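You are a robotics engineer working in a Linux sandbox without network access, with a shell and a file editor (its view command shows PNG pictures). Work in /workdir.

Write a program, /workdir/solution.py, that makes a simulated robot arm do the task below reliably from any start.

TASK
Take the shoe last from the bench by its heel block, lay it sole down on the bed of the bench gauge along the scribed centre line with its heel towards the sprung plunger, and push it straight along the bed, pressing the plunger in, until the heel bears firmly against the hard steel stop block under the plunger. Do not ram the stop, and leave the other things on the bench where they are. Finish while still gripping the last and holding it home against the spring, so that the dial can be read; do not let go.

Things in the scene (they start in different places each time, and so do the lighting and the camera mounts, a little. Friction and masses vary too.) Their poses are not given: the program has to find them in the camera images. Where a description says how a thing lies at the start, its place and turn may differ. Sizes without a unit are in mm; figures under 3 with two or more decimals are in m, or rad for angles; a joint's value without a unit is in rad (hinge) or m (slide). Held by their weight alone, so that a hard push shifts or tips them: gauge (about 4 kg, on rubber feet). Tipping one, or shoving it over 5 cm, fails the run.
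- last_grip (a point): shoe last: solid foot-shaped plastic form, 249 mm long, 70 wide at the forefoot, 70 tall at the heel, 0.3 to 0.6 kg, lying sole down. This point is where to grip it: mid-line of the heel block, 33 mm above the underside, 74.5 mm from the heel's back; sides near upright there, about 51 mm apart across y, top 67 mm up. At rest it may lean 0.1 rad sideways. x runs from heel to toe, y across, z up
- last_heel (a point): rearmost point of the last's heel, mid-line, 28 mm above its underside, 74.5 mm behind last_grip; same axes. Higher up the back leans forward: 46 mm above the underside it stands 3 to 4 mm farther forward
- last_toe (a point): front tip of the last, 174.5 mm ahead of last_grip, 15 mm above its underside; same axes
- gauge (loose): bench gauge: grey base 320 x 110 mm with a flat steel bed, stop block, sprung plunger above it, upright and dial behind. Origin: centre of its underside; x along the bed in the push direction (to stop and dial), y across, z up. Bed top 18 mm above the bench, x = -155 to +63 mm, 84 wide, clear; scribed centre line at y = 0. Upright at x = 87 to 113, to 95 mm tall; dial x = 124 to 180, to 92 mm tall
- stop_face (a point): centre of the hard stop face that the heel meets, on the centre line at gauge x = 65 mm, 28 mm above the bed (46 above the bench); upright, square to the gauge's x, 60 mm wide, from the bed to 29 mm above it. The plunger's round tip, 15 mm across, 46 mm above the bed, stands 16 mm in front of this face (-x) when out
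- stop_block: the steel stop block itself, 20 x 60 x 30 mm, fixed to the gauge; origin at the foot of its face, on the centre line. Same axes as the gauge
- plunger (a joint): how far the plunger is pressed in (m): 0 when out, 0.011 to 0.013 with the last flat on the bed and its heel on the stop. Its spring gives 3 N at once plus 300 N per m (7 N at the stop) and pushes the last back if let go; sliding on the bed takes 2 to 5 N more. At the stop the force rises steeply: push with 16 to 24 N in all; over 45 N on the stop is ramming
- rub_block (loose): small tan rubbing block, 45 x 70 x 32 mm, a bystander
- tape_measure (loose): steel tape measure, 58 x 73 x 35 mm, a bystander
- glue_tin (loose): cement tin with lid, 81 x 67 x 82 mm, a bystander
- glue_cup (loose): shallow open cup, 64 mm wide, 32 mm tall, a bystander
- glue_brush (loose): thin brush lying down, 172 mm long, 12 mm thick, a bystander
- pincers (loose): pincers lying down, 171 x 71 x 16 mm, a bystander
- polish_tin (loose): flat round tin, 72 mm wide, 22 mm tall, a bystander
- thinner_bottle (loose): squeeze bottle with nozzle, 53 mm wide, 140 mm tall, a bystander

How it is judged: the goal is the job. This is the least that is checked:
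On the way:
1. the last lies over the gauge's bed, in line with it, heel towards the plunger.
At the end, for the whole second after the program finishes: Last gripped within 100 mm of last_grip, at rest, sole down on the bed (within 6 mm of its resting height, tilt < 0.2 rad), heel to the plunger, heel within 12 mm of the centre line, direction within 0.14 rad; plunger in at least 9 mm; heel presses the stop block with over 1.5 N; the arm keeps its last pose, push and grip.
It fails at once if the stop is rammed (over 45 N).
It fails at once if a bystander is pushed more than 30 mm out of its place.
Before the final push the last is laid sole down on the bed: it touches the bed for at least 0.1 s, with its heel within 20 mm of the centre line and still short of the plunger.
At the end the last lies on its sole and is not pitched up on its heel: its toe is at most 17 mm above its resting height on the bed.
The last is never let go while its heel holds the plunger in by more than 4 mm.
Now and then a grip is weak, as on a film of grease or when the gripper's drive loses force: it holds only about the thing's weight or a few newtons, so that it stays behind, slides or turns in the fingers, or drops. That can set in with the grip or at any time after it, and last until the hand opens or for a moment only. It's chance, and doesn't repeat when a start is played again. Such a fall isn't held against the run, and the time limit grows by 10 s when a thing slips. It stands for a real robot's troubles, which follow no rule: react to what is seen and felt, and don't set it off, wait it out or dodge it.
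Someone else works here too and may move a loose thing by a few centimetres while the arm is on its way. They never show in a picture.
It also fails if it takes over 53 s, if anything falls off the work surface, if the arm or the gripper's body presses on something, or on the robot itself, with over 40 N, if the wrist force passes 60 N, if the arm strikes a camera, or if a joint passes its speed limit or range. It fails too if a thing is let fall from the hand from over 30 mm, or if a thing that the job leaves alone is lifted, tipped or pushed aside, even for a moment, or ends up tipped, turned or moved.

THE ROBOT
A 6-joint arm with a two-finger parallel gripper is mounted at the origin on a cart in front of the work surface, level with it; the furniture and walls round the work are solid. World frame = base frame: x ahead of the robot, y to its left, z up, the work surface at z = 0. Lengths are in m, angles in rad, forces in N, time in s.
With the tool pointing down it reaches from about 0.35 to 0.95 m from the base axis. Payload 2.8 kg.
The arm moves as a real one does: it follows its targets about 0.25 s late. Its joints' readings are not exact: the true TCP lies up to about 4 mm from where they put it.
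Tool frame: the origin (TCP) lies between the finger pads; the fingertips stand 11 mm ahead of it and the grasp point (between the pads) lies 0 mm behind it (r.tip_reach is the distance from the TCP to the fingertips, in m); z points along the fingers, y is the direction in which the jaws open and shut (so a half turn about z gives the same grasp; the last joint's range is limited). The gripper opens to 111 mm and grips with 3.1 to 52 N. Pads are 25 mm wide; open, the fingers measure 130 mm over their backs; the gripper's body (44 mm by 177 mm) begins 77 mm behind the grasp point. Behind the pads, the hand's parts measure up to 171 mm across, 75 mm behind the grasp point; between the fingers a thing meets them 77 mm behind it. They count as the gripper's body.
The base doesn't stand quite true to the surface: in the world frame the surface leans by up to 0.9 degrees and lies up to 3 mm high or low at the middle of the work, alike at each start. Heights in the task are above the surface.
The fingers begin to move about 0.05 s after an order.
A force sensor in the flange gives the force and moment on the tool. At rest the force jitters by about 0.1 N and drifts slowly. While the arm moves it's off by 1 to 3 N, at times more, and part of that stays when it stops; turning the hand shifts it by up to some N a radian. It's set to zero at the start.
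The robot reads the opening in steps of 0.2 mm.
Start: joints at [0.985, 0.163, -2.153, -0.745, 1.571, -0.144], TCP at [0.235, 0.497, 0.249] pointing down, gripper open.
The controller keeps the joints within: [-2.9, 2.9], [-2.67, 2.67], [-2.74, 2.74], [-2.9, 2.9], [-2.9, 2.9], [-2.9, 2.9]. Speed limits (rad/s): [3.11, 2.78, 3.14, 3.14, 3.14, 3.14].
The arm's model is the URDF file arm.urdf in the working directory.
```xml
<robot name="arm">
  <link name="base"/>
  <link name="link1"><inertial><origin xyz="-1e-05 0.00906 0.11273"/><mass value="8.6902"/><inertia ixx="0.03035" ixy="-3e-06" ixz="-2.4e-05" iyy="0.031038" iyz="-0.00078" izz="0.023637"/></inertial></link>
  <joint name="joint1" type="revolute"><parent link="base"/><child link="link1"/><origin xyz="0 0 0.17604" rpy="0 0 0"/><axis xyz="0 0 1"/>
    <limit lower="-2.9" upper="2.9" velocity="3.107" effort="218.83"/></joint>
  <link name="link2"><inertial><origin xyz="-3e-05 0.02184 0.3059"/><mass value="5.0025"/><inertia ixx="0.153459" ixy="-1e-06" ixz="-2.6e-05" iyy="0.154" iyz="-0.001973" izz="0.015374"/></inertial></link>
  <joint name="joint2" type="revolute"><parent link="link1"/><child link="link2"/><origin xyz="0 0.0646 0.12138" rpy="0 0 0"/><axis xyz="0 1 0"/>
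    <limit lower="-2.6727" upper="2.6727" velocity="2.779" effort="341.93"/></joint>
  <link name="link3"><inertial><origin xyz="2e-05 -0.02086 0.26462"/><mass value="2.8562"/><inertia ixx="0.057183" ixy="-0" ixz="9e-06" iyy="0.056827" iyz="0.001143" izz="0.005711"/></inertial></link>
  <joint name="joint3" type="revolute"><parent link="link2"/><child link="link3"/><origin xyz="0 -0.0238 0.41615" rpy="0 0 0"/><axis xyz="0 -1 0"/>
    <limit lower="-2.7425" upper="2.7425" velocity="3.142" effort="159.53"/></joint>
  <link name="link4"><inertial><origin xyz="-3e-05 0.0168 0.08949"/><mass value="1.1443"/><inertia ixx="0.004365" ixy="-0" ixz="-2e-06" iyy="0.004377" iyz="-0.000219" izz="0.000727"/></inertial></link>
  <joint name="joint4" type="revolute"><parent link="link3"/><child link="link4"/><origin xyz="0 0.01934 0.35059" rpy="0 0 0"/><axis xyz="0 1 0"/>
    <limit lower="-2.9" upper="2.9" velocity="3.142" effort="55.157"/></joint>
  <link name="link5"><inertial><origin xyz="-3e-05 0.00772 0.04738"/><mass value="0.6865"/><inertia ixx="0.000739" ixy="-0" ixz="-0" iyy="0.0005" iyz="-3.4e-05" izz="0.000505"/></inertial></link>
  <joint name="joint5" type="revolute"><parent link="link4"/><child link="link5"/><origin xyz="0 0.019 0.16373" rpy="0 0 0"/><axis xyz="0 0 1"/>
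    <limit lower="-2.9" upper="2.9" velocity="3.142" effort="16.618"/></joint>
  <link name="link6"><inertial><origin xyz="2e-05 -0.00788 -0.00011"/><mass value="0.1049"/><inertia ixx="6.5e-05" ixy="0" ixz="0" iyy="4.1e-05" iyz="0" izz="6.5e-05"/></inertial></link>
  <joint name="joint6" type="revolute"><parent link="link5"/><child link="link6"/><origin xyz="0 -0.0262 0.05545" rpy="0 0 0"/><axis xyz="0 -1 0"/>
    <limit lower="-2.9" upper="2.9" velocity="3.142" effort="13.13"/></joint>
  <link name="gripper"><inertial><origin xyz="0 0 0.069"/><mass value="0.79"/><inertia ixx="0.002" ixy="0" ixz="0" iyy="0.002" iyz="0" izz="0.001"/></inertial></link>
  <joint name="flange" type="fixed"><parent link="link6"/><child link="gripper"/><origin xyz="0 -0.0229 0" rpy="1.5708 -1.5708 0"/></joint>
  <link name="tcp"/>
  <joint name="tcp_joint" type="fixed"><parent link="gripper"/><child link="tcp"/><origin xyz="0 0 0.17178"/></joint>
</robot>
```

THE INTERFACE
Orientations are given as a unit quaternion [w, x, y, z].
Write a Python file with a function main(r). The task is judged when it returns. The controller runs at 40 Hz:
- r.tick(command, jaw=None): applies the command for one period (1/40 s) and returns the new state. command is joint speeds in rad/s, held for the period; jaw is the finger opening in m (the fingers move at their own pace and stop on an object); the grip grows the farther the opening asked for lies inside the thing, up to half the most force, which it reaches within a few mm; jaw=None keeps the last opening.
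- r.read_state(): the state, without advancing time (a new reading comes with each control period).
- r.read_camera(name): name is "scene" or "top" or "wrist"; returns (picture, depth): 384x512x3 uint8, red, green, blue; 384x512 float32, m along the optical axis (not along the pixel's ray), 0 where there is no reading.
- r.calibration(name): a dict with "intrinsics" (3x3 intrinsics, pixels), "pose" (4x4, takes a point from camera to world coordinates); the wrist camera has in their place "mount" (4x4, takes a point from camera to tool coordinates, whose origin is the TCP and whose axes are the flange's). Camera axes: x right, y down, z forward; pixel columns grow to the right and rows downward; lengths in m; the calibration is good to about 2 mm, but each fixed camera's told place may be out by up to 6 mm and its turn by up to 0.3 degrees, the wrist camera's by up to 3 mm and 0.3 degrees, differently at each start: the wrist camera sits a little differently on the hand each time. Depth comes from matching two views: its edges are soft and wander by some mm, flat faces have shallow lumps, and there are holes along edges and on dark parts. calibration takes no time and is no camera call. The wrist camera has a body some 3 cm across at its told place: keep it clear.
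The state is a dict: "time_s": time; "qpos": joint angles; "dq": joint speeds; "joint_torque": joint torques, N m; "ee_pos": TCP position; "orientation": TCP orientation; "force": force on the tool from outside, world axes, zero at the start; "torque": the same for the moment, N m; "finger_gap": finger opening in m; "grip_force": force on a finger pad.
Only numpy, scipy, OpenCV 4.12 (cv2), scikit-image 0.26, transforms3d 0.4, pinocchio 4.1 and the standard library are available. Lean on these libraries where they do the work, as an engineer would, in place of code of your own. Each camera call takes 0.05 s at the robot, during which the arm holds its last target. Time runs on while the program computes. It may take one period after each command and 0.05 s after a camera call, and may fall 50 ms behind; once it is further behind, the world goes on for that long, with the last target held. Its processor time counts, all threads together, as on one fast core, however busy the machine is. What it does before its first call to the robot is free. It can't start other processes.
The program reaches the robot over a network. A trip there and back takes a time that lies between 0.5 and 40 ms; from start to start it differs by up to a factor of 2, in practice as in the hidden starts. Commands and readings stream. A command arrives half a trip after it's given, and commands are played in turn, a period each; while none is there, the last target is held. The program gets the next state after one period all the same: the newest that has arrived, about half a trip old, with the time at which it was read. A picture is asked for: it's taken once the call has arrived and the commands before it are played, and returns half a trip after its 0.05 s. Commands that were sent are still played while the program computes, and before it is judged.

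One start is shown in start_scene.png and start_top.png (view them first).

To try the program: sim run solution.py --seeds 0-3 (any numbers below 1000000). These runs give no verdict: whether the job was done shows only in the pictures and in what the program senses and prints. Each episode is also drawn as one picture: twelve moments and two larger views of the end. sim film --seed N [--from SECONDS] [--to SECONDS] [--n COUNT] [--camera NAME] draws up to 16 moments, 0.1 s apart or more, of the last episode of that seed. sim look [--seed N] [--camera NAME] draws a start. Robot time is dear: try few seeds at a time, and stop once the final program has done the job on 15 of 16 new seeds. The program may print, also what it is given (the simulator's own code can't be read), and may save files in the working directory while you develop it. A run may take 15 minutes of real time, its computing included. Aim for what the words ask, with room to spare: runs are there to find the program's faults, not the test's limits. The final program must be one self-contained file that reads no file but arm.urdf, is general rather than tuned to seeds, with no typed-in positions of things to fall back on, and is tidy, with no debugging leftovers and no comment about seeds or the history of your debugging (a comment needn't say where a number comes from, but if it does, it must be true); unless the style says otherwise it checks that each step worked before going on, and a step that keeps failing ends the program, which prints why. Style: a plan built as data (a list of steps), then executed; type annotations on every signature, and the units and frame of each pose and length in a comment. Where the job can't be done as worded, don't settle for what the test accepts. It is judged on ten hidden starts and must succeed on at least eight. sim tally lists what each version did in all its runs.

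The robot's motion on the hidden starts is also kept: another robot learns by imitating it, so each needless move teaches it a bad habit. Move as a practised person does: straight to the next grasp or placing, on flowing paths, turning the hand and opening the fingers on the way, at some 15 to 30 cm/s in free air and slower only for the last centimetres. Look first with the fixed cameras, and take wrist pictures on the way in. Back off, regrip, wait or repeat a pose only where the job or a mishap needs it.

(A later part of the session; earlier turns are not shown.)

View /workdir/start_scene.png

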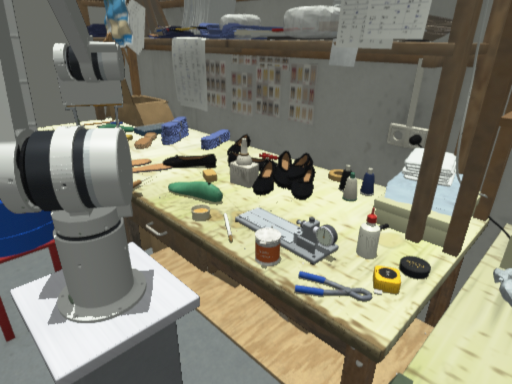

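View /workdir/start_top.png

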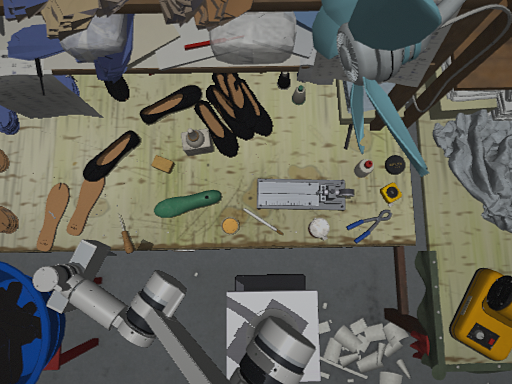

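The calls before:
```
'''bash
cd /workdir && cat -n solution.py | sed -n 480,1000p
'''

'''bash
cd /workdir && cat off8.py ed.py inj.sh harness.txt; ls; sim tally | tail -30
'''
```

```text
   480	        """Halt, and take back the travel that the lagging arm has yet to make."""
   481	        self.halt()
   482	        self.nudge(self.state["ee_pos"] - self.origin[:3])
   483	
   484	    def feel_clear(self) -> None:
   485	        """Stop and raise a Fault if a move through free air meets something."""
   486	        if np.linalg.norm(self.force(2)) > 25:
   487	            self.yield_to_contact()
   488	            raise Fault("the hand met something on its way")
   489	
   490	    def tick(self) -> None:
   491	        """Follow the path for one control period."""
   492	        catch_up = min(max(self.behind, 0.0), PERIOD)
   493	        self.behind -= catch_up
   494	        self.clock += PERIOD + catch_up
   495	        target = self.target
   496	        pose, joints = make_pose(target[:3], target[3:]), self.joints.copy()
   497	        for _ in range(2):
   498	            now = self.hand_at(joints)
   499	            error = np.r_[pose[:3, 3] - now[:3, 3], pin.log3(pose[:3, :3] @ now[:3, :3].T)]
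   500	            jacobian = pin.computeFrameJacobian(self.model, self.data, joints, self.tcp,
   501	                                                pin.LOCAL_WORLD_ALIGNED)
   502	            joints += jacobian.T @ np.linalg.solve(jacobian @ jacobian.T + 1e-5 * np.eye(6), error)
   503	        joints = np.clip(joints, self.model.lowerPositionLimit + 0.05,
   504	                         self.model.upperPositionLimit - 0.05)
   505	        speeds = (joints - self.joints) / PERIOD
   506	        speeds /= max(1.0, np.max(np.abs(speeds) / (0.7 * self.model.velocityLimit)))
   507	        self.joints += speeds * PERIOD
   508	        self.state = self.robot.tick(speeds, self.jaw)
   509	        self.forces.append(self.state["force"])
   510	
   511	    def follow(self, until: Callable[[], bool] | None = None,
   512	               watch: Callable[[], None] | None = None, linger: float = LAG) -> bool:
   513	        """Follow the path until told, or for `linger` (s) past its end; True if told."""
   514	        end = self.clock + self.time_left + linger
   515	        while until is None or not until():
   516	            if self.clock >= end:
   517	                return False
   518	            self.tick()
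   519	            if watch is not None:
   520	                watch()
   521	        return True
   522	
   523	    def look(self, camera: str) -> View:
   524	        """Take a picture; the path makes up for the pause just before and after it."""
   525	        if self.time_left > 0:
   526	            self.behind += PERIOD
   527	            self.tick()
   528	            self.behind += EXPOSURE
   529	        picture, depth = self.robot.read_camera(camera)
   530	        self.state = self.robot.read_state()
   531	        hand = self.hand_at(self.state["qpos"] - EXPOSURE * np.array(self.state["dq"]))
   532	        calibration = self.robot.calibration(camera)
   533	        close = "mount" in calibration
   534	        pose = hand @ HAND_IN_TOOL @ calibration["mount"] if close else calibration["pose"]
   535	        return make_view(picture, depth, calibration["intrinsics"], pose, hand, close)
   536	
   537	
   538	# --- The steps ---------------------------------------------------------------
   539	
   540	@dataclass
   541	class Job:
   542	    """The arm and what is known of the scene."""
   543	    arm: Arm
   544	    last: Pose = field(default_factory=make_pose)           # world, as last seen
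   545	    gauge: Pose = field(default_factory=make_pose)          # world, as last seen
   546	    last_in_hand: Pose = field(default_factory=make_pose)   # hand frame, while held
   547	    clutter: Array = field(default_factory=lambda: np.empty((0, 3)))    # m, world
   548	    fallen: bool = False                                    # the last has slipped or been let go
   549	    hover_x: float = HOVER_X                                # m, gauge x of the heel over the bed
   550	    held_gap: float = 0.0                                   # m, finger gap of the grip
   551	    tare: Array = field(default_factory=lambda: np.zeros(3))    # N, world, last hanging free
   552	
   553	    def heel(self, hand: Pose) -> Array:
   554	        """The held last's heel (m, gauge frame) with the hand at this world pose."""
   555	        return to_local(self.gauge, to_parent(hand @ self.last_in_hand, HEEL))
   556	
   557	    def clearance(self) -> float:
   558	        """Height (m) of the held last's sole above the bed, at the heel."""
   559	        return self.heel(self.arm.hand)[2] - HEEL[2] - SOLE_DEPTH - BED_TOP
   560	
   561	    def hand_over_bed(self, height: float) -> Pose:
   562	        """World hand pose that holds the last upright on the centre line, heel first.
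   563	
   564	        The heel is at gauge x = `hover_x` and the sole `height` above the bed (m).
   565	        The pose allows for the arm's splay.
   566	        """
   567	        last_in_gauge = make_pose((self.hover_x + HEEL[0], 0, BED_TOP + SOLE_DEPTH + height),
   568	                                  (0, 0, np.pi))
   569	        hand = self.gauge @ last_in_gauge @ np.linalg.inv(self.last_in_hand)
   570	        hand[:2, 3] *= 1 - SPLAY / np.linalg.norm(hand[:2, 3])
   571	        return hand
   572	
   573	    def clear_of_gauge(self, hand: Pose) -> Pose:
   574	        """The world hand pose, raised if its fingertips would touch the gauge."""
   575	        tips = to_local(self.gauge, to_parent(hand, FINGERTIPS))
   576	        above = (np.abs(tips[:, :2]) < BASE_HALF + 0.005).all(axis=1)
   577	        return raised(hand, np.max(BED_TOP + 0.003 - tips[above, 2], initial=0.0))
   578	
   579	    def grasp_pose(self) -> Pose:
   580	        """World hand pose for gripping the loose last, leaning with it as far as there is room."""
   581	        roll, pitch, yaw = angles_of(self.last)
   582	        point = to_parent(self.last, GRASP * (1, 1, max(np.cos(roll), 0.0)))
   583	        return self.clear_of_gauge(make_pose(point, (*np.clip((roll, pitch), -0.2, 0.2), yaw)))
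   584	
   585	    def straddles(self, hand: Pose) -> bool:
   586	        """Whether open fingers at this world pose can go straight to the grasp."""
   587	        grasp = self.grasp_pose()
   588	        x, y, _ = to_local(make_pose(grasp[:3, 3], (0, 0, angles_of(grasp)[2])), hand[:3, 3])
   589	        return abs(x) < 0.045 and abs(y) < 0.010 and offset_between(hand, grasp)[1] < 0.3
   590	
   591	    def load(self) -> Array:
   592	        """Force (N, gauge axes) on the held last from what it touches."""
   593	        return (self.arm.force() - self.tare) @ self.gauge[:3, :3]
   594	
   595	    def feel_grip(self) -> None:
   596	        """Raise a Fault if the fingers tell of a slip."""
   597	        state = self.arm.state
   598	        if abs(state["finger_gap"] - self.held_gap) > 0.0035:
   599	            raise Fault("the last slipped in the fingers")
   600	        if state["grip_force"] < FIRM_GRIP / 2:
   601	            raise Fault("the grip lost its force")
   602	
   603	    def feel_carry(self) -> None:
   604	        """Raise a Fault if the carried last slips or meets something."""
   605	        self.arm.feel_clear()
   606	        self.feel_grip()
   607	
   608	    def look_at_load(self, with_gauge: bool) -> bool:
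   609	        """Re-measure the held last, and the gauge if asked; True if the gauge showed."""
   610	        view = self.arm.look("wrist")
   611	        last = find_last(view, view.hand @ self.last_in_hand)
   612	        if last is None:
   613	            raise Fault("the last is not to be seen in the hand")
   614	        self.last, in_hand = last, np.linalg.inv(view.hand) @ last
   615	        shift, turn = offset_between(in_hand, make_pose(-GRASP))
   616	        if shift > 0.022 or turn > 0.25:
   617	            raise Fault(f"the last sits {shift * 1e3:.0f} mm and {turn:.2f} rad off in the hand")
   618	        angles, old_roll = angles_of(in_hand), angles_of(self.last_in_hand)[0]
   619	        if abs(angles[0] - old_roll) < 0.09:    # a rounded top shows its roll only roughly
   620	            angles[0] = old_roll
   621	        self.last_in_hand = make_pose(in_hand[:3, 3], angles)
   622	        gauge = find_gauge(view, self.gauge) if with_gauge else None
   623	        if gauge is not None:
   624	            self.gauge = gauge
   625	        return gauge is not None
   626	
   627	
   628	def highest_under(clutter: Array, path: Array) -> float:
   629	    """World z (m) of the highest clutter under the held last along a path.
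   630	
   631	    The path's rows are the hand's world x, y, z (m) and roll, pitch, yaw (rad).
   632	    """
   633	    highest = 0.0
   634	    for point in path:
   635	        x, y, _ = (to_local(make_pose(point[:3], (0, 0, point[5])), clutter) + GRASP).T
   636	        aside = np.maximum(np.abs(y) - np.interp(x, SECTIONS[:, 0], SECTIONS[:, 1]), 0)
   637	        under = np.hypot(x - np.clip(x, HEEL[0], TOE[0]), aside) < 0.022
   638	        if np.count_nonzero(under) > 4:
   639	            highest = max(highest, np.sort(clutter[under, 2])[-4])
   640	    return highest
   641	
   642	
   643	def plan_sweep(job: Job, end: Pose) -> tuple[float, list[Stroke]]:
   644	    """Level strokes to the world hand pose, and the world z (m) of what they pass over.
   645	
   646	    The sweep is straight, unless lining up with the gauge early lets it stay lower.
   647	    """
   648	    start, axis = job.arm.goal, np.r_[job.gauge[:2, 0], np.zeros(4)]
   649	    change = (Arm.coordinates(end) - start) * LEVEL
   650	    along = axis * (change @ axis)
   651	    duration = max(stroke_time(change, FREE_SPEED), 0.5)
   652	    options = []
   653	    for share in (1.0, 0.7):
   654	        across = max(share * duration, stroke_time(change - along, FREE_SPEED))
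   655	        strokes = [Stroke(along, 0.0, duration), Stroke(change - along, 0.0, across)]
   656	        path = [start + sum(s.at(t) for s in strokes) for t in np.linspace(0, duration, 14)]
   657	        floor = max(highest_under(job.clutter, np.array(path)) - 0.005, job.gauge[2, 3] + BED_TOP)
   658	        options.append((floor, strokes))
   659	    return options[1] if options[1][0] < options[0][0] - 0.015 else options[0]
   660	
   661	
   662	def survey(job: Job) -> None:
   663	    """Find the last, the gauge and the other things with the top camera."""
   664	    view = job.arm.look("top")
   665	    last, gauge = find_last(view, job.last), find_gauge(view)
   666	    if last is None or gauge is None:
   667	        raise Fault(f"the {'last' if last is None else 'gauge'} is not to be seen")
   668	    job.last, job.gauge, job.clutter = last, gauge, find_clutter(view, gauge)
   669	
   670	
   671	def sight_last(job: Job) -> None:
   672	    """Update the loose last's pose from the wrist camera, or else from a fixed one."""
   673	    for camera in ("wrist", "top", "scene"):
   674	        last = find_last(job.arm.look(camera), job.last, job.fallen)
   675	        if last is not None:
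   676	            job.last = last
   677	            return
   678	    raise Fault("the last is not to be seen")
   679	
   680	
   681	def approach(job: Job) -> None:
   682	    """Bring the open fingers over the last, correcting by wrist pictures on the way."""
   683	    arm = job.arm
   684	    arm.jaw = JAW_OPEN
   685	    if job.straddles(arm.hand):
   686	        return
   687	    for _ in range(3):
   688	        over = raised(job.grasp_pose(), HOVER)
   689	        if arm.goal[2] < over[2, 3] - 0.01:         # clear the last before crossing it
   690	            arm.move(over, LEVEL, delay=0.7 * arm.move(over, VERTICAL, least=0.4))
   691	        else:
   692	            arm.move(over, VERTICAL, least=1.1 * arm.move(over, LEVEL, speed=0.9 * FREE_SPEED))
   693	        if arm.distance_to(over) > 0.2:
   694	            arm.follow(until=lambda: arm.distance_to(over) < 0.14, watch=arm.feel_clear)
   695	            sight_last(job)
   696	            arm.move(raised(job.grasp_pose(), HOVER), least=arm.time_left)
   697	        arm.follow(until=lambda: arm.time_left < 0.35, watch=arm.feel_clear)
   698	        sight_last(job)
   699	        if job.straddles(arm.goal_pose):
   700	            return
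   701	    raise Fault("the last does not stay in its place")
   702	
   703	
   704	def descend(job: Job) -> None:
   705	    """Lower the fingers round the heel block, stopping if they meet something."""
   706	    arm, grasp = job.arm, job.grasp_pose()
   707	    free = arm.force(8)
   708	    arm.move(grasp, LEVEL, speed=0.12)
   709	    arm.move(grasp, VERTICAL, speed=0.17)
   710	
   711	    def blocked() -> bool:
   712	        """Whether something bears on the fingers."""
   713	        return bool(np.linalg.norm(arm.force(2) - free) > 10)
   714	
   715	    arm.follow(until=lambda: blocked() or (arm.time_left == 0 and arm.distance_to(grasp) < 0.012),
   716	               linger=2 * LAG)
   717	    if blocked():
   718	        arm.yield_to_contact()
   719	    if arm.distance_to(grasp) > 0.014:
   720	        raise Fault("the fingers did not get down round the last")
   721	
   722	
   723	def grip(job: Job) -> None:
   724	    """Close on the last, and use the moment to see whether anything has been moved."""
   725	    arm = job.arm
   726	    arm.jaw = 0.0
   727	    arm.tick()
   728	    view = arm.look("top")
   729	    gauge = find_gauge(view, job.gauge)
   730	    if gauge is not None and np.any(np.greater(offset_between(gauge, job.gauge), (0.015, 0.06))):
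   731	        job.gauge = gauge
   732	    job.clutter = np.vstack([job.clutter, find_clutter(view, job.gauge)])
   733	    sight_last(job)
   734	    if arm.distance_to(job.grasp_pose()) > 0.016:
   735	        raise Fault("the last is no longer between the fingers")
   736	    firm = arm.follow(until=lambda: arm.state["grip_force"] > FIRM_GRIP, linger=0.9)
   737	    arm.yield_to_contact()
   738	    arm.tick()
   739	    job.held_gap, job.last_in_hand = arm.state["finger_gap"], make_pose(-GRASP)
   740	    if not HELD_GAP[0] < job.held_gap < HELD_GAP[1]:
   741	        raise Fault(f"the fingers closed to {job.held_gap * 1e3:.0f} mm, not on the heel block")
   742	    if not firm:
   743	        raise Fault("the grip is weak")
   744	
   745	
   746	def check_upright(job: Job) -> None:
   747	    """Check that the last was gripped sole down, which it may not be after a fall."""
   748	    roll = angles_of(np.linalg.inv(job.arm.hand) @ job.last)[0]
   749	    if abs(roll) > 0.18:
   750	        raise Fault(f"the last lies rolled over, {roll:+.1f} rad in the hand")
   751	
   752	
   753	def carry(job: Job) -> None:
   754	    """Lift the last and take it, low and in one sweep, to just above the bed."""
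   755	    arm, start = job.arm, job.arm.hand
   756	    behind = highest_under(job.clutter, Arm.coordinates(job.hand_over_bed(0.0))[None])
   757	    if behind > job.gauge[2, 3] + BED_TOP:                          # the toe overhangs the gauge
   758	        job.hover_x = TIGHT_HOVER_X
   759	    floor, sweep = plan_sweep(job, job.hand_over_bed(LAY_HOVER))
   760	    cruise = floor + CARRY_CLEARANCE + SOLE_DEPTH + GRASP[2]        # m, world z of the TCP
   761	    rise = arm.move(raised(start, max(cruise - start[2, 3], 0.01)), VERTICAL, speed=0.16)
   762	    arm.add(sweep, delay=max(0.4 * rise, rise + 0.15 - 0.4 * sweep[0].duration))   # short: lift first
   763	    arm.follow(until=lambda: arm.state["ee_pos"][2] > arm.goal[2] - 0.008, watch=job.feel_carry)
   764	    job.look_at_load(with_gauge=False)
   765	    short = make_pose(job.gauge[:3, 0] * (HOVER_X - job.hover_x))   # until the gauge is seen close
   766	    arm.move(short @ job.hand_over_bed(LAY_HOVER), LEVEL, least=max(0.7 * arm.time_left, 0.3))
   767	    arm.follow(until=lambda: np.linalg.norm(arm.state["ee_pos"][:2] - arm.goal[:2]) < 0.055,
   768	               watch=job.feel_carry)
   769	    job.look_at_load(with_gauge=True)
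   770	    over = job.hand_over_bed(LAY_HOVER)
   771	    arm.move(over, LEVEL, speed=0.15)
   772	    arm.move(over, VERTICAL, speed=0.14, least=arm.time_left + 0.15)
   773	    arm.follow(until=lambda: arm.time_left < 0.1, watch=job.feel_carry)
   774	
   775	
   776	def line_up(job: Job) -> None:
   777	    """Check from close by that the last will land on the centre line, and correct it."""
   778	    arm = job.arm
   779	    for _ in range(4):
   780	        seen = job.look_at_load(with_gauge=True)
   781	        over = job.hand_over_bed(LAY_HOVER)
   782	        shift, turn = offset_between(over, arm.goal_pose)
   783	        if seen and shift < 0.008 and turn < 0.09:
   784	            arm.follow(until=lambda: job.clearance() < LAY_HOVER + 0.009, watch=job.feel_carry)
   785	            return
   786	        if not seen:
   787	            gauge = find_gauge(arm.look("top"), job.gauge)
   788	            job.gauge = job.gauge if gauge is None else gauge
   789	        arm.move(job.hand_over_bed(LAY_HOVER), speed=0.12)
   790	        arm.follow(watch=job.feel_carry, linger=LAG / 2)
   791	    raise Fault("the last could not be lined up with the gauge")
   792	
   793	
   794	def lay_down(job: Job) -> None:
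   795	    """Lower the last, gliding forward a little, until the bed is felt to carry it."""
   796	    arm = job.arm
   797	    landing = job.hand_over_bed(-0.0015)           # the joints stick short of it
   798	    sinking = arm.clock + arm.move(landing, least=0.35)     # s, when that stroke ends
   799	    lowest = arm.goal[2] - 0.007                            # m, world z
   800	    glided = 0.0                                            # m
   801	    job.tare = arm.force(8)
   802	    while True:
   803	        clearance = job.clearance()
   804	        if clearance < 0.004 and job.load()[2] > 3.0:
   805	            return
   806	        if job.load()[2] > 15 or arm.goal[2] < lowest:
   807	            arm.yield_to_contact()
   808	            raise Fault("the last did not come down flat on the bed")
   809	        if clearance > 0.004 and abs(job.load()[2]) < 2.0:
   810	            job.tare = arm.force(8)
   811	        if arm.clock > sinking - 0.05:
   812	            arm.nudge(np.array([0, 0, -0.004 * PERIOD]))
   813	        if job.hover_x + glided < LAY_X:
   814	            glided += GLIDE_SPEED * PERIOD
   815	            arm.nudge(job.gauge[:3, 0] * GLIDE_SPEED * PERIOD)
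   816	        arm.tick()
   817	        job.feel_grip()
   818	
   819	
   820	def push_home(job: Job) -> None:
   821	    """Slide the last along the bed and build up the push against the stop."""
   822	    arm, along = job.arm, job.gauge[:3, 0]
   823	    arm.halt()
   824	    speed = GLIDE_SPEED                                     # m/s
   825	    pending = deque([0.0], maxlen=round(LAG / PERIOD))      # m, asked for but not yet travelled
   826	    eased = steady = firm = 0.0                             # m, s, s
   827	    deadline = arm.clock + 6.0
   828	    while steady < 0.3 and firm < 1.2:                      # the second ends it if the gauge creeps
   829	        push, support = -job.load()[0], job.load()[2]
   830	        to_stop = STOP_X - job.heel(arm.hand)[0]
   831	        if to_stop < -0.007 and push < 0.7 * PUSH_FORCE:
   832	            raise Fault("the fingers slid along the last")
   833	        if arm.clock > deadline or push > 1.6 * PUSH_FORCE:
   834	            raise Fault(f"the push did not settle ({push:.0f} N)")
   835	        wanted = ((PUSH_FORCE - push) / PUSH_STIFFNESS - sum(pending)) / 0.12
   836	        excess = support - np.clip(support, *BED_LOAD)
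   837	        if push < 13:                                       # brisk until the stop is near
   838	            wanted = max(wanted, 0.005, min(0.05, 5 * (to_stop - sum(pending) - 0.001)))
   839	        else:                                               # easing up would wedge the heel
   840	            excess = min(excess, 0.0)
   841	        speed = min(wanted, speed + 0.15 * PERIOD)
   842	        arm.nudge(along * speed * PERIOD)
   843	        pending.append(speed * PERIOD)
   844	        ease = np.clip(eased + 0.0003 * excess * PERIOD, -0.003, 0.002) - eased
   845	        arm.ease_up(ease)
   846	        eased += ease
   847	        arm.tick()
   848	        job.feel_grip()
   849	        steady = steady + PERIOD if abs(push - PUSH_FORCE) < 1.5 else 0.0
   850	        firm = firm + PERIOD if FIRM_PUSH[0] < push < FIRM_PUSH[1] else 0.0
   851	
   852	
   853	def confirm(job: Job) -> None:
   854	    """Check by eye and by feel that the last lies true and is held home."""
   855	    job.look_at_load(with_gauge=True)
   856	    job.arm.tick()
   857	    job.feel_grip()
   858	    x, y, z = to_local(job.gauge, to_parent(job.last, HEEL))
   859	    roll, pitch, yaw = angles_of(np.linalg.inv(job.gauge) @ job.last)
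   860	    push, skew = -job.load()[0], wrap(yaw - np.pi)
   861	    report = (f"push {push:.1f} N, heel {(x - STOP_X) * 1e3:+.1f} mm from the stop and "
   862	              f"{y * 1e3:+.1f} mm off the line, skew {skew:+.2f}, roll {roll:+.2f}, "
   863	              f"pitch {pitch:+.2f} rad")
   864	    if (not FIRM_PUSH[0] < push < FIRM_PUSH[1] or abs(x - STOP_X) > 0.008 or abs(y) > 0.009
   865	            or abs(z - BED_TOP - SOLE_DEPTH - HEEL[2]) > 0.006
   866	            or abs(skew) > 0.09 or abs(roll) > 0.15 or abs(pitch) > 0.06):
   867	        raise Fault(f"the last is not held home true: {report}")
   868	    print(f"The last is home: {report}")
   869	
   870	
   871	# --- Recovering --------------------------------------------------------------
   872	
   873	def stand_by(job: Job) -> None:
   874	    """Stop where the arm is."""
   875	    job.arm.halt()
   876	    job.arm.follow()
   877	
   878	
   879	def back_off(job: Job) -> None:
   880	    """Lift the empty hand clear of the last and look for it again."""
   881	    arm = job.arm
   882	    arm.halt()
   883	    arm.move(raised(job.grasp_pose(), 1.5 * HOVER), VERTICAL, least=0.5)
   884	    arm.follow()
   885	    sight_last(job)
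   886	
   887	
   888	def reopen(job: Job) -> None:
   889	    """Open the hand and watch the last come to rest, from higher up if need be."""
   890	    arm = job.arm
   891	    arm.jaw = JAW_OPEN
   892	    arm.follow(until=lambda: arm.state["finger_gap"] > JAW_OPEN - 0.004, linger=1.0)
   893	    try:
   894	        sight_last(job)
   895	    except Fault:
   896	        back_off(job)
   897	    for _ in range(6):                      # it rocks on its rounded sole
   898	        before = job.last
   899	        arm.follow(linger=0.1)
   900	        sight_last(job)
   901	        shift, turn = offset_between(before, job.last)
   902	        if shift < 0.004 and turn < 0.08:
   903	            return
   904	
   905	
   906	def drop_height(job: Job) -> float:
   907	    """Height (m) of the last's heel block above the gauge or the bench under it."""
   908	    x, y, z = to_local(job.gauge, to_parent(job.last, GRASP))
   909	    on_gauge = x > -BASE_HALF[0] + HEEL[0] and abs(y) < BASE_HALF[1] + 0.015
   910	    return z - SOLE_DEPTH - GRASP[2] - (BED_TOP if on_gauge else 0.0)
   911	
   912	
   913	def lower_to(arm: Arm, hand: Pose) -> None:
   914	    """Sink to the height of the world hand pose, slowly at the end, or until something bears."""
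   915	    arm.follow(until=lambda: arm.time_left < 0.15, watch=arm.feel_clear)
   916	    free = arm.force(8)
   917	    brisk = raised(hand, np.clip(arm.goal[2] - hand[2, 3], 0.0, 0.012))
   918	    arm.move(hand, VERTICAL, speed=0.025, delay=0.8 * arm.move(brisk, VERTICAL, speed=0.09))
   919	    if arm.follow(until=lambda: np.linalg.norm(arm.force(2) - free) > 10):
   920	        arm.yield_to_contact()
   921	
   922	
   923	def set_down(job: Job) -> None:
   924	    """Lower a badly held last: straight down if there is room, else onto the bed."""
   925	    arm, start = job.arm, job.arm.hand
   926	    x, y, _ = to_local(job.gauge, to_parent(job.last, HEEL))
   927	    crowded = (highest_under(job.clutter, arm.goal[None]) > 0
   928	               or (x > -BASE_HALF[0] and abs(y) < BASE_HALF[1] + 0.03))
   929	    sole = to_local(job.gauge, to_parent(job.last, GRASP))[2] - SOLE_DEPTH - GRASP[2]  # m, gauge z
   930	    if crowded and sole > BED_TOP + 0.004:
   931	        job.last_in_hand = make_pose(to_local(start, to_parent(job.last, GRASP)) - GRASP)
   932	        arm.move(job.hand_over_bed(0.0), LEVEL, speed=0.2)
   933	        sole -= BED_TOP
   934	    lower_to(arm, raised(start, -sole))
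   935	
   936	
   937	def turn_up(job: Job) -> None:
   938	    """Put a rolled-over last on the bed, turned far enough to settle on its sole."""
   939	    arm, start = job.arm, job.arm.hand
   940	    in_hand = np.linalg.inv(start) @ job.last
   941	    roll = angles_of(in_hand)[0]
   942	    lean = roll - np.clip(roll, -MAX_HAND_ROLL, MAX_HAND_ROLL)      # rad, left for it to roll
   943	    depth = -to_parent(make_pose(angles=(lean, 0, 0)), SURFACE)[:, 2].min()     # m
   944	    last_in_gauge = make_pose((TIGHT_HOVER_X + HEEL[0], 0.012 * np.sin(lean), BED_TOP + depth),
   945	                              (lean, 0, np.pi))
   946	    place = job.clear_of_gauge(job.gauge @ last_in_gauge @ np.linalg.inv(in_hand))
   947	    floor, sweep = plan_sweep(job, place)
   948	    above = raised(place, floor - job.gauge[2, 3] - BED_TOP + CARRY_CLEARANCE)
   949	    arm.add(sweep, delay=0.8 * arm.move(above, VERTICAL, speed=0.12))
   950	    lower_to(arm, place)
   951	    arm.jaw = JAW_OPEN
   952	    arm.follow(linger=0.5)
   953	    back_off(job)
   954	    reopen(job)
   955	
   956	
   957	def draw_back(job: Job, distance: float) -> None:
   958	    """Move the hand back along the bed by `distance` (m), easing its load off the bed."""
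   959	    arm = job.arm
   960	    arm.move(make_pose((0, 0, 0.002) - job.gauge[:3, 0] * distance) @ arm.hand, speed=0.07)
   961	    arm.follow()
   962	
   963	
   964	def let_go(job: Job) -> None:
   965	    """After a slip: get the last off the plunger and onto its sole, then open the hand."""
   966	    arm = job.arm
   967	    stand_by(job)
   968	    job.fallen = True
   969	    for _ in range(5):
   970	        if arm.state["finger_gap"] < HELD_GAP[0] / 2:       # nothing is left in the hand
   971	            break
   972	        job.last = arm.hand @ job.last_in_hand
   973	        sight_last(job)
   974	        x, y, _ = to_local(job.gauge, to_parent(job.last, HEEL))
   975	        if x > PLUNGER_X + 0.001 and abs(y) < BED_HALF_WIDTH:
   976	            draw_back(job, x - LAY_X + 0.005)
   977	        elif drop_height(job) > 0.008:
   978	            set_down(job)
   979	        else:
   980	            break
   981	    else:
   982	        raise Fault("the last could not be put down safely")
   983	    reopen(job)
   984	
   985	
   986	# --- The plan ----------------------------------------------------------------
   987	
   988	@dataclass(frozen=True)
   989	class Step:
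   990	    """An action that checks its own outcome, and what to do if it fails."""
   991	    action: Callable[[Job], None]
   992	    recovery: Callable[[Job], None]
   993	    resume_at: Callable[[Job], None]
   994	
   995	
   996	PLAN = [
   997	    Step(survey, recovery=stand_by, resume_at=survey),
   998	    Step(approach, recovery=back_off, resume_at=approach),
   999	    Step(descend, recovery=back_off, resume_at=approach),
  1000	    Step(grip, recovery=reopen, resume_at=approach),
```

```text
from off2 import *
import cv2
np.set_printoptions(precision=3)
al=S.align_last;rec=[]
def a2(p,g): r=al(p,g);rec.append(r);return r
S.align_last=a2;ims=[];bad=[];allm=[]
for f in sorted(glob.glob('data/run*')):
    L,P,G=pickle.load(open(f,'rb'));a=S.find_last(view(P[0]),np.eye(4));assert a is not None;a0=a
    for p in P[1:5]:
        if p[1]!='wrist':continue
        rec.clear();v=view(p);b=S.find_last(v,a);m,T=min(rec,key=lambda r:r[0]);a=T;allm.append(m);bad.append((m,p,v,T,f))
    assert abs(S.angles_of(a)[2]-S.angles_of(a0)[2])<.3,f
print(np.percentile(allm,[50,90,97,100])*1e3)
for m,p,v,T,f in sorted(bad,key=lambda b:-b[0])[:6]:
    print(f,m);l=S.to_local(T,v.points);d,i=S.SURFACE_TREE.query(l);e=((l-S.SURFACE[i])*S.NORMALS[i]).sum(-1)
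    c=cv2.applyColorMap(np.clip(128+e*40000,0,255).astype(np.uint8),cv2.COLORMAP_TURBO);c[S.grown(~v.green,2)]=0;ims.append(np.hstack([p[2][0][...,::-1],cv2.resize(c,None,fx=2,fy=2)]))
cv2.imwrite('pics/v.png',np.hstack([np.vstack(ims[:3]),np.vstack(ims[3:])]))
s=open('solution.py').read()
def rep(a,b):
    global s
    assert s.count(a)==1,a
    s=s.replace(a,b)
def between(a,b,new):
    global s
    i=s.index(a);j=s.index(b,i);s=s[:i]+new+s[j:]
def save(): open('solution.py','w').write(s)
# name seed injection
(cat solution.py harness.txt; echo "INJECT=$3") > dev_$1.py; sim run dev_$1.py --seeds $2-$2 > out_$1.txt

# ---- dev harness
import pickle, time as _t
_main=main; _LOG=[]; _EV=[]; _PICS=[]
INJECT=None
class _P:
    def __init__(s,r): s.r=r; s.step=''; s.weak=False; s.done=False; s.t0=0; s.F=[]
    def __getattr__(s,n): return getattr(s.r,n)
    def tick(s,c,jaw=None):
        if INJECT: jaw=INJECT(s,jaw)
        st=s.r.tick(c,jaw)
        if s.weak: st=dict(st,grip_force=26.0 if st['finger_gap']>.03 else 0.)
        _LOG.append((s.step,np.array(c),jaw,st,s.job.arm.target)); return st
    def read_state(s):
        st=s.r.read_state()
        return dict(st,grip_force=26.0) if s.weak else st
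    def read_camera(s,n):
        x=s.r.read_camera(n); _PICS.append((s.step,n,x,s.r.calibration(n),s.r.read_state())); return x
def _v(T): return 'None' if T is None else '%.1f %.1f %.1f | %.3f %.3f %.3f'%(*(T[:3,3]*1e3),*angles_of(T))
def main(r):
    global find_last,find_gauge
    cv2.setNumThreads(1)
    p=_P(r); fl,fg=find_last,find_gauge
    def find_last(v,*e):
        T=fl(v,*e); print('   %.2f %s last'%(r.read_state()['time_s'],p.step),_v(T),'  inhand',_v(None if T is None else np.linalg.inv(v.hand)@T)); return T
    def find_gauge(v,e=None):
        T=fg(v,e); print('   %.2f %s GAUGE'%(r.read_state()['time_s'],p.step),_v(T)); return T
    W={}
    def w(f):
        if f not in W:
            def g(job):
                p.step=f.__name__; p.t0=r.read_state()['time_s']; return f(job)
            g.__name__=f.__name__; W[f]=g
        return W[f]
    p.job=Job(Arm(p))
    try: execute([Step(w(s.action),w(s.recovery),w(s.resume_at)) for s in PLAN],p.job)
    finally:
        n='/workdir/data/run_%.3f.pkl'%_t.time(); print(n,p.F[:200:4]); pickle.dump((_LOG,_PICS,p.job.gauge),open(n,'wb'))

def mk(step,after,dur=99,depth=1.5,cond=lambda s:True):
    def f(s,jaw):
        st=s.r.read_state();t=st['time_s']
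        if not s.done and s.step==step and t>s.t0+after and cond(s): s.weak=s.done=True;s.tw=t;print('   INJECT at',t)
        if s.weak and (jaw>.06 or t>s.tw+dur): s.weak=False
        if s.weak:
            s.d=min(max(getattr(s,'d',0.)+.00003*(depth-st['grip_force'])/max(1,st['grip_force']/4),-.0004),.0004);s.F.append(round(st['grip_force'],1))
        return st['finger_gap']-s.d if s.weak else jaw
    return f
def drop(step,after,dur):
    def f(s,jaw):
        t=s.r.read_state()['time_s']
        if not s.done and s.step==step and t>s.t0+after: s.done=True;s.tw=t;print('   DROP at',t)
        return .058 if s.done and t<s.tw+dur else jaw
    return f
arm.urdf
cap.py
data
dev.py
dev_a.py
dev_b.py
dev_c.py
dev_d.py
ed.py
ex1.py
ex2.py
fit.py
harness.txt
head.txt
icp.py
inj.sh
j.py
off.py
off2.py
off3.py
off4.py
off5.py
off6.py
off7.py
off8.py
out.txt
out_a.txt
out_b.txt
out_c.txt
out_d.txt
per0.py
pics
show.py
sol_v1.py
solution.py
start_scene.png
start_top.png
v2.py
v3.py
v4.py
v5.py
viz.py
versions 1-12: 26 runs
version 13, dev_c.py: 1 runs, on seeds 12; peak wrist force 23 N, highest fall 0 mm, largest shift of a thing to be left alone 0 mm
version 14, dev.py: 12 runs, on seeds 20-31; peak wrist force 37 N, highest fall 3 mm, largest shift of a thing to be left alone 20 mm
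version 15, dev_d.py: 1 runs, on seeds 25; peak wrist force 9 N, highest fall 8 mm, largest shift of a thing to be left alone 0 mm
version 16, dev_a.py: 1 runs, on seeds 21; peak wrist force 26 N, highest fall 20 mm, largest shift of a thing to be left alone 89 mm
version 17, dev_c.py: 1 runs, on seeds 20; peak wrist force 29 N, highest fall 0 mm, largest shift of a thing to be left alone 0 mm
version 18, dev_b.py: 1 runs, on seeds 23; peak wrist force 65 N, highest fall 31 mm, largest shift of a thing to be left alone 0 mm
version 19, dev_d.py: 1 runs, on seeds 25; peak wrist force 23 N, highest fall 11 mm, largest shift of a thing to be left alone 0 mm
version 20, dev_a.py: 1 runs, on seeds 22; peak wrist force 28 N, highest fall 13 mm, largest shift of a thing to be left alone 0 mm
version 21, dev_b.py: 1 runs, on seeds 23; peak wrist force 33 N, highest fall 24 mm, largest shift of a thing to be left alone 0 mm
version 22, dev_a.py: 1 runs, on seeds 28; peak wrist force 24 N, highest fall 11 mm, largest shift of a thing to be left alone 0 mm
version 23, dev_d.py: 1 runs, on seeds 26; peak wrist force 26 N, highest fall 15 mm, largest shift of a thing to be left alone 0 mm
version 24, dev_b.py: 1 runs, on seeds 23; peak wrist force 20 N, highest fall 21 mm, largest shift of a thing to be left alone 0 mm
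The program as it stands hasn't run.
```

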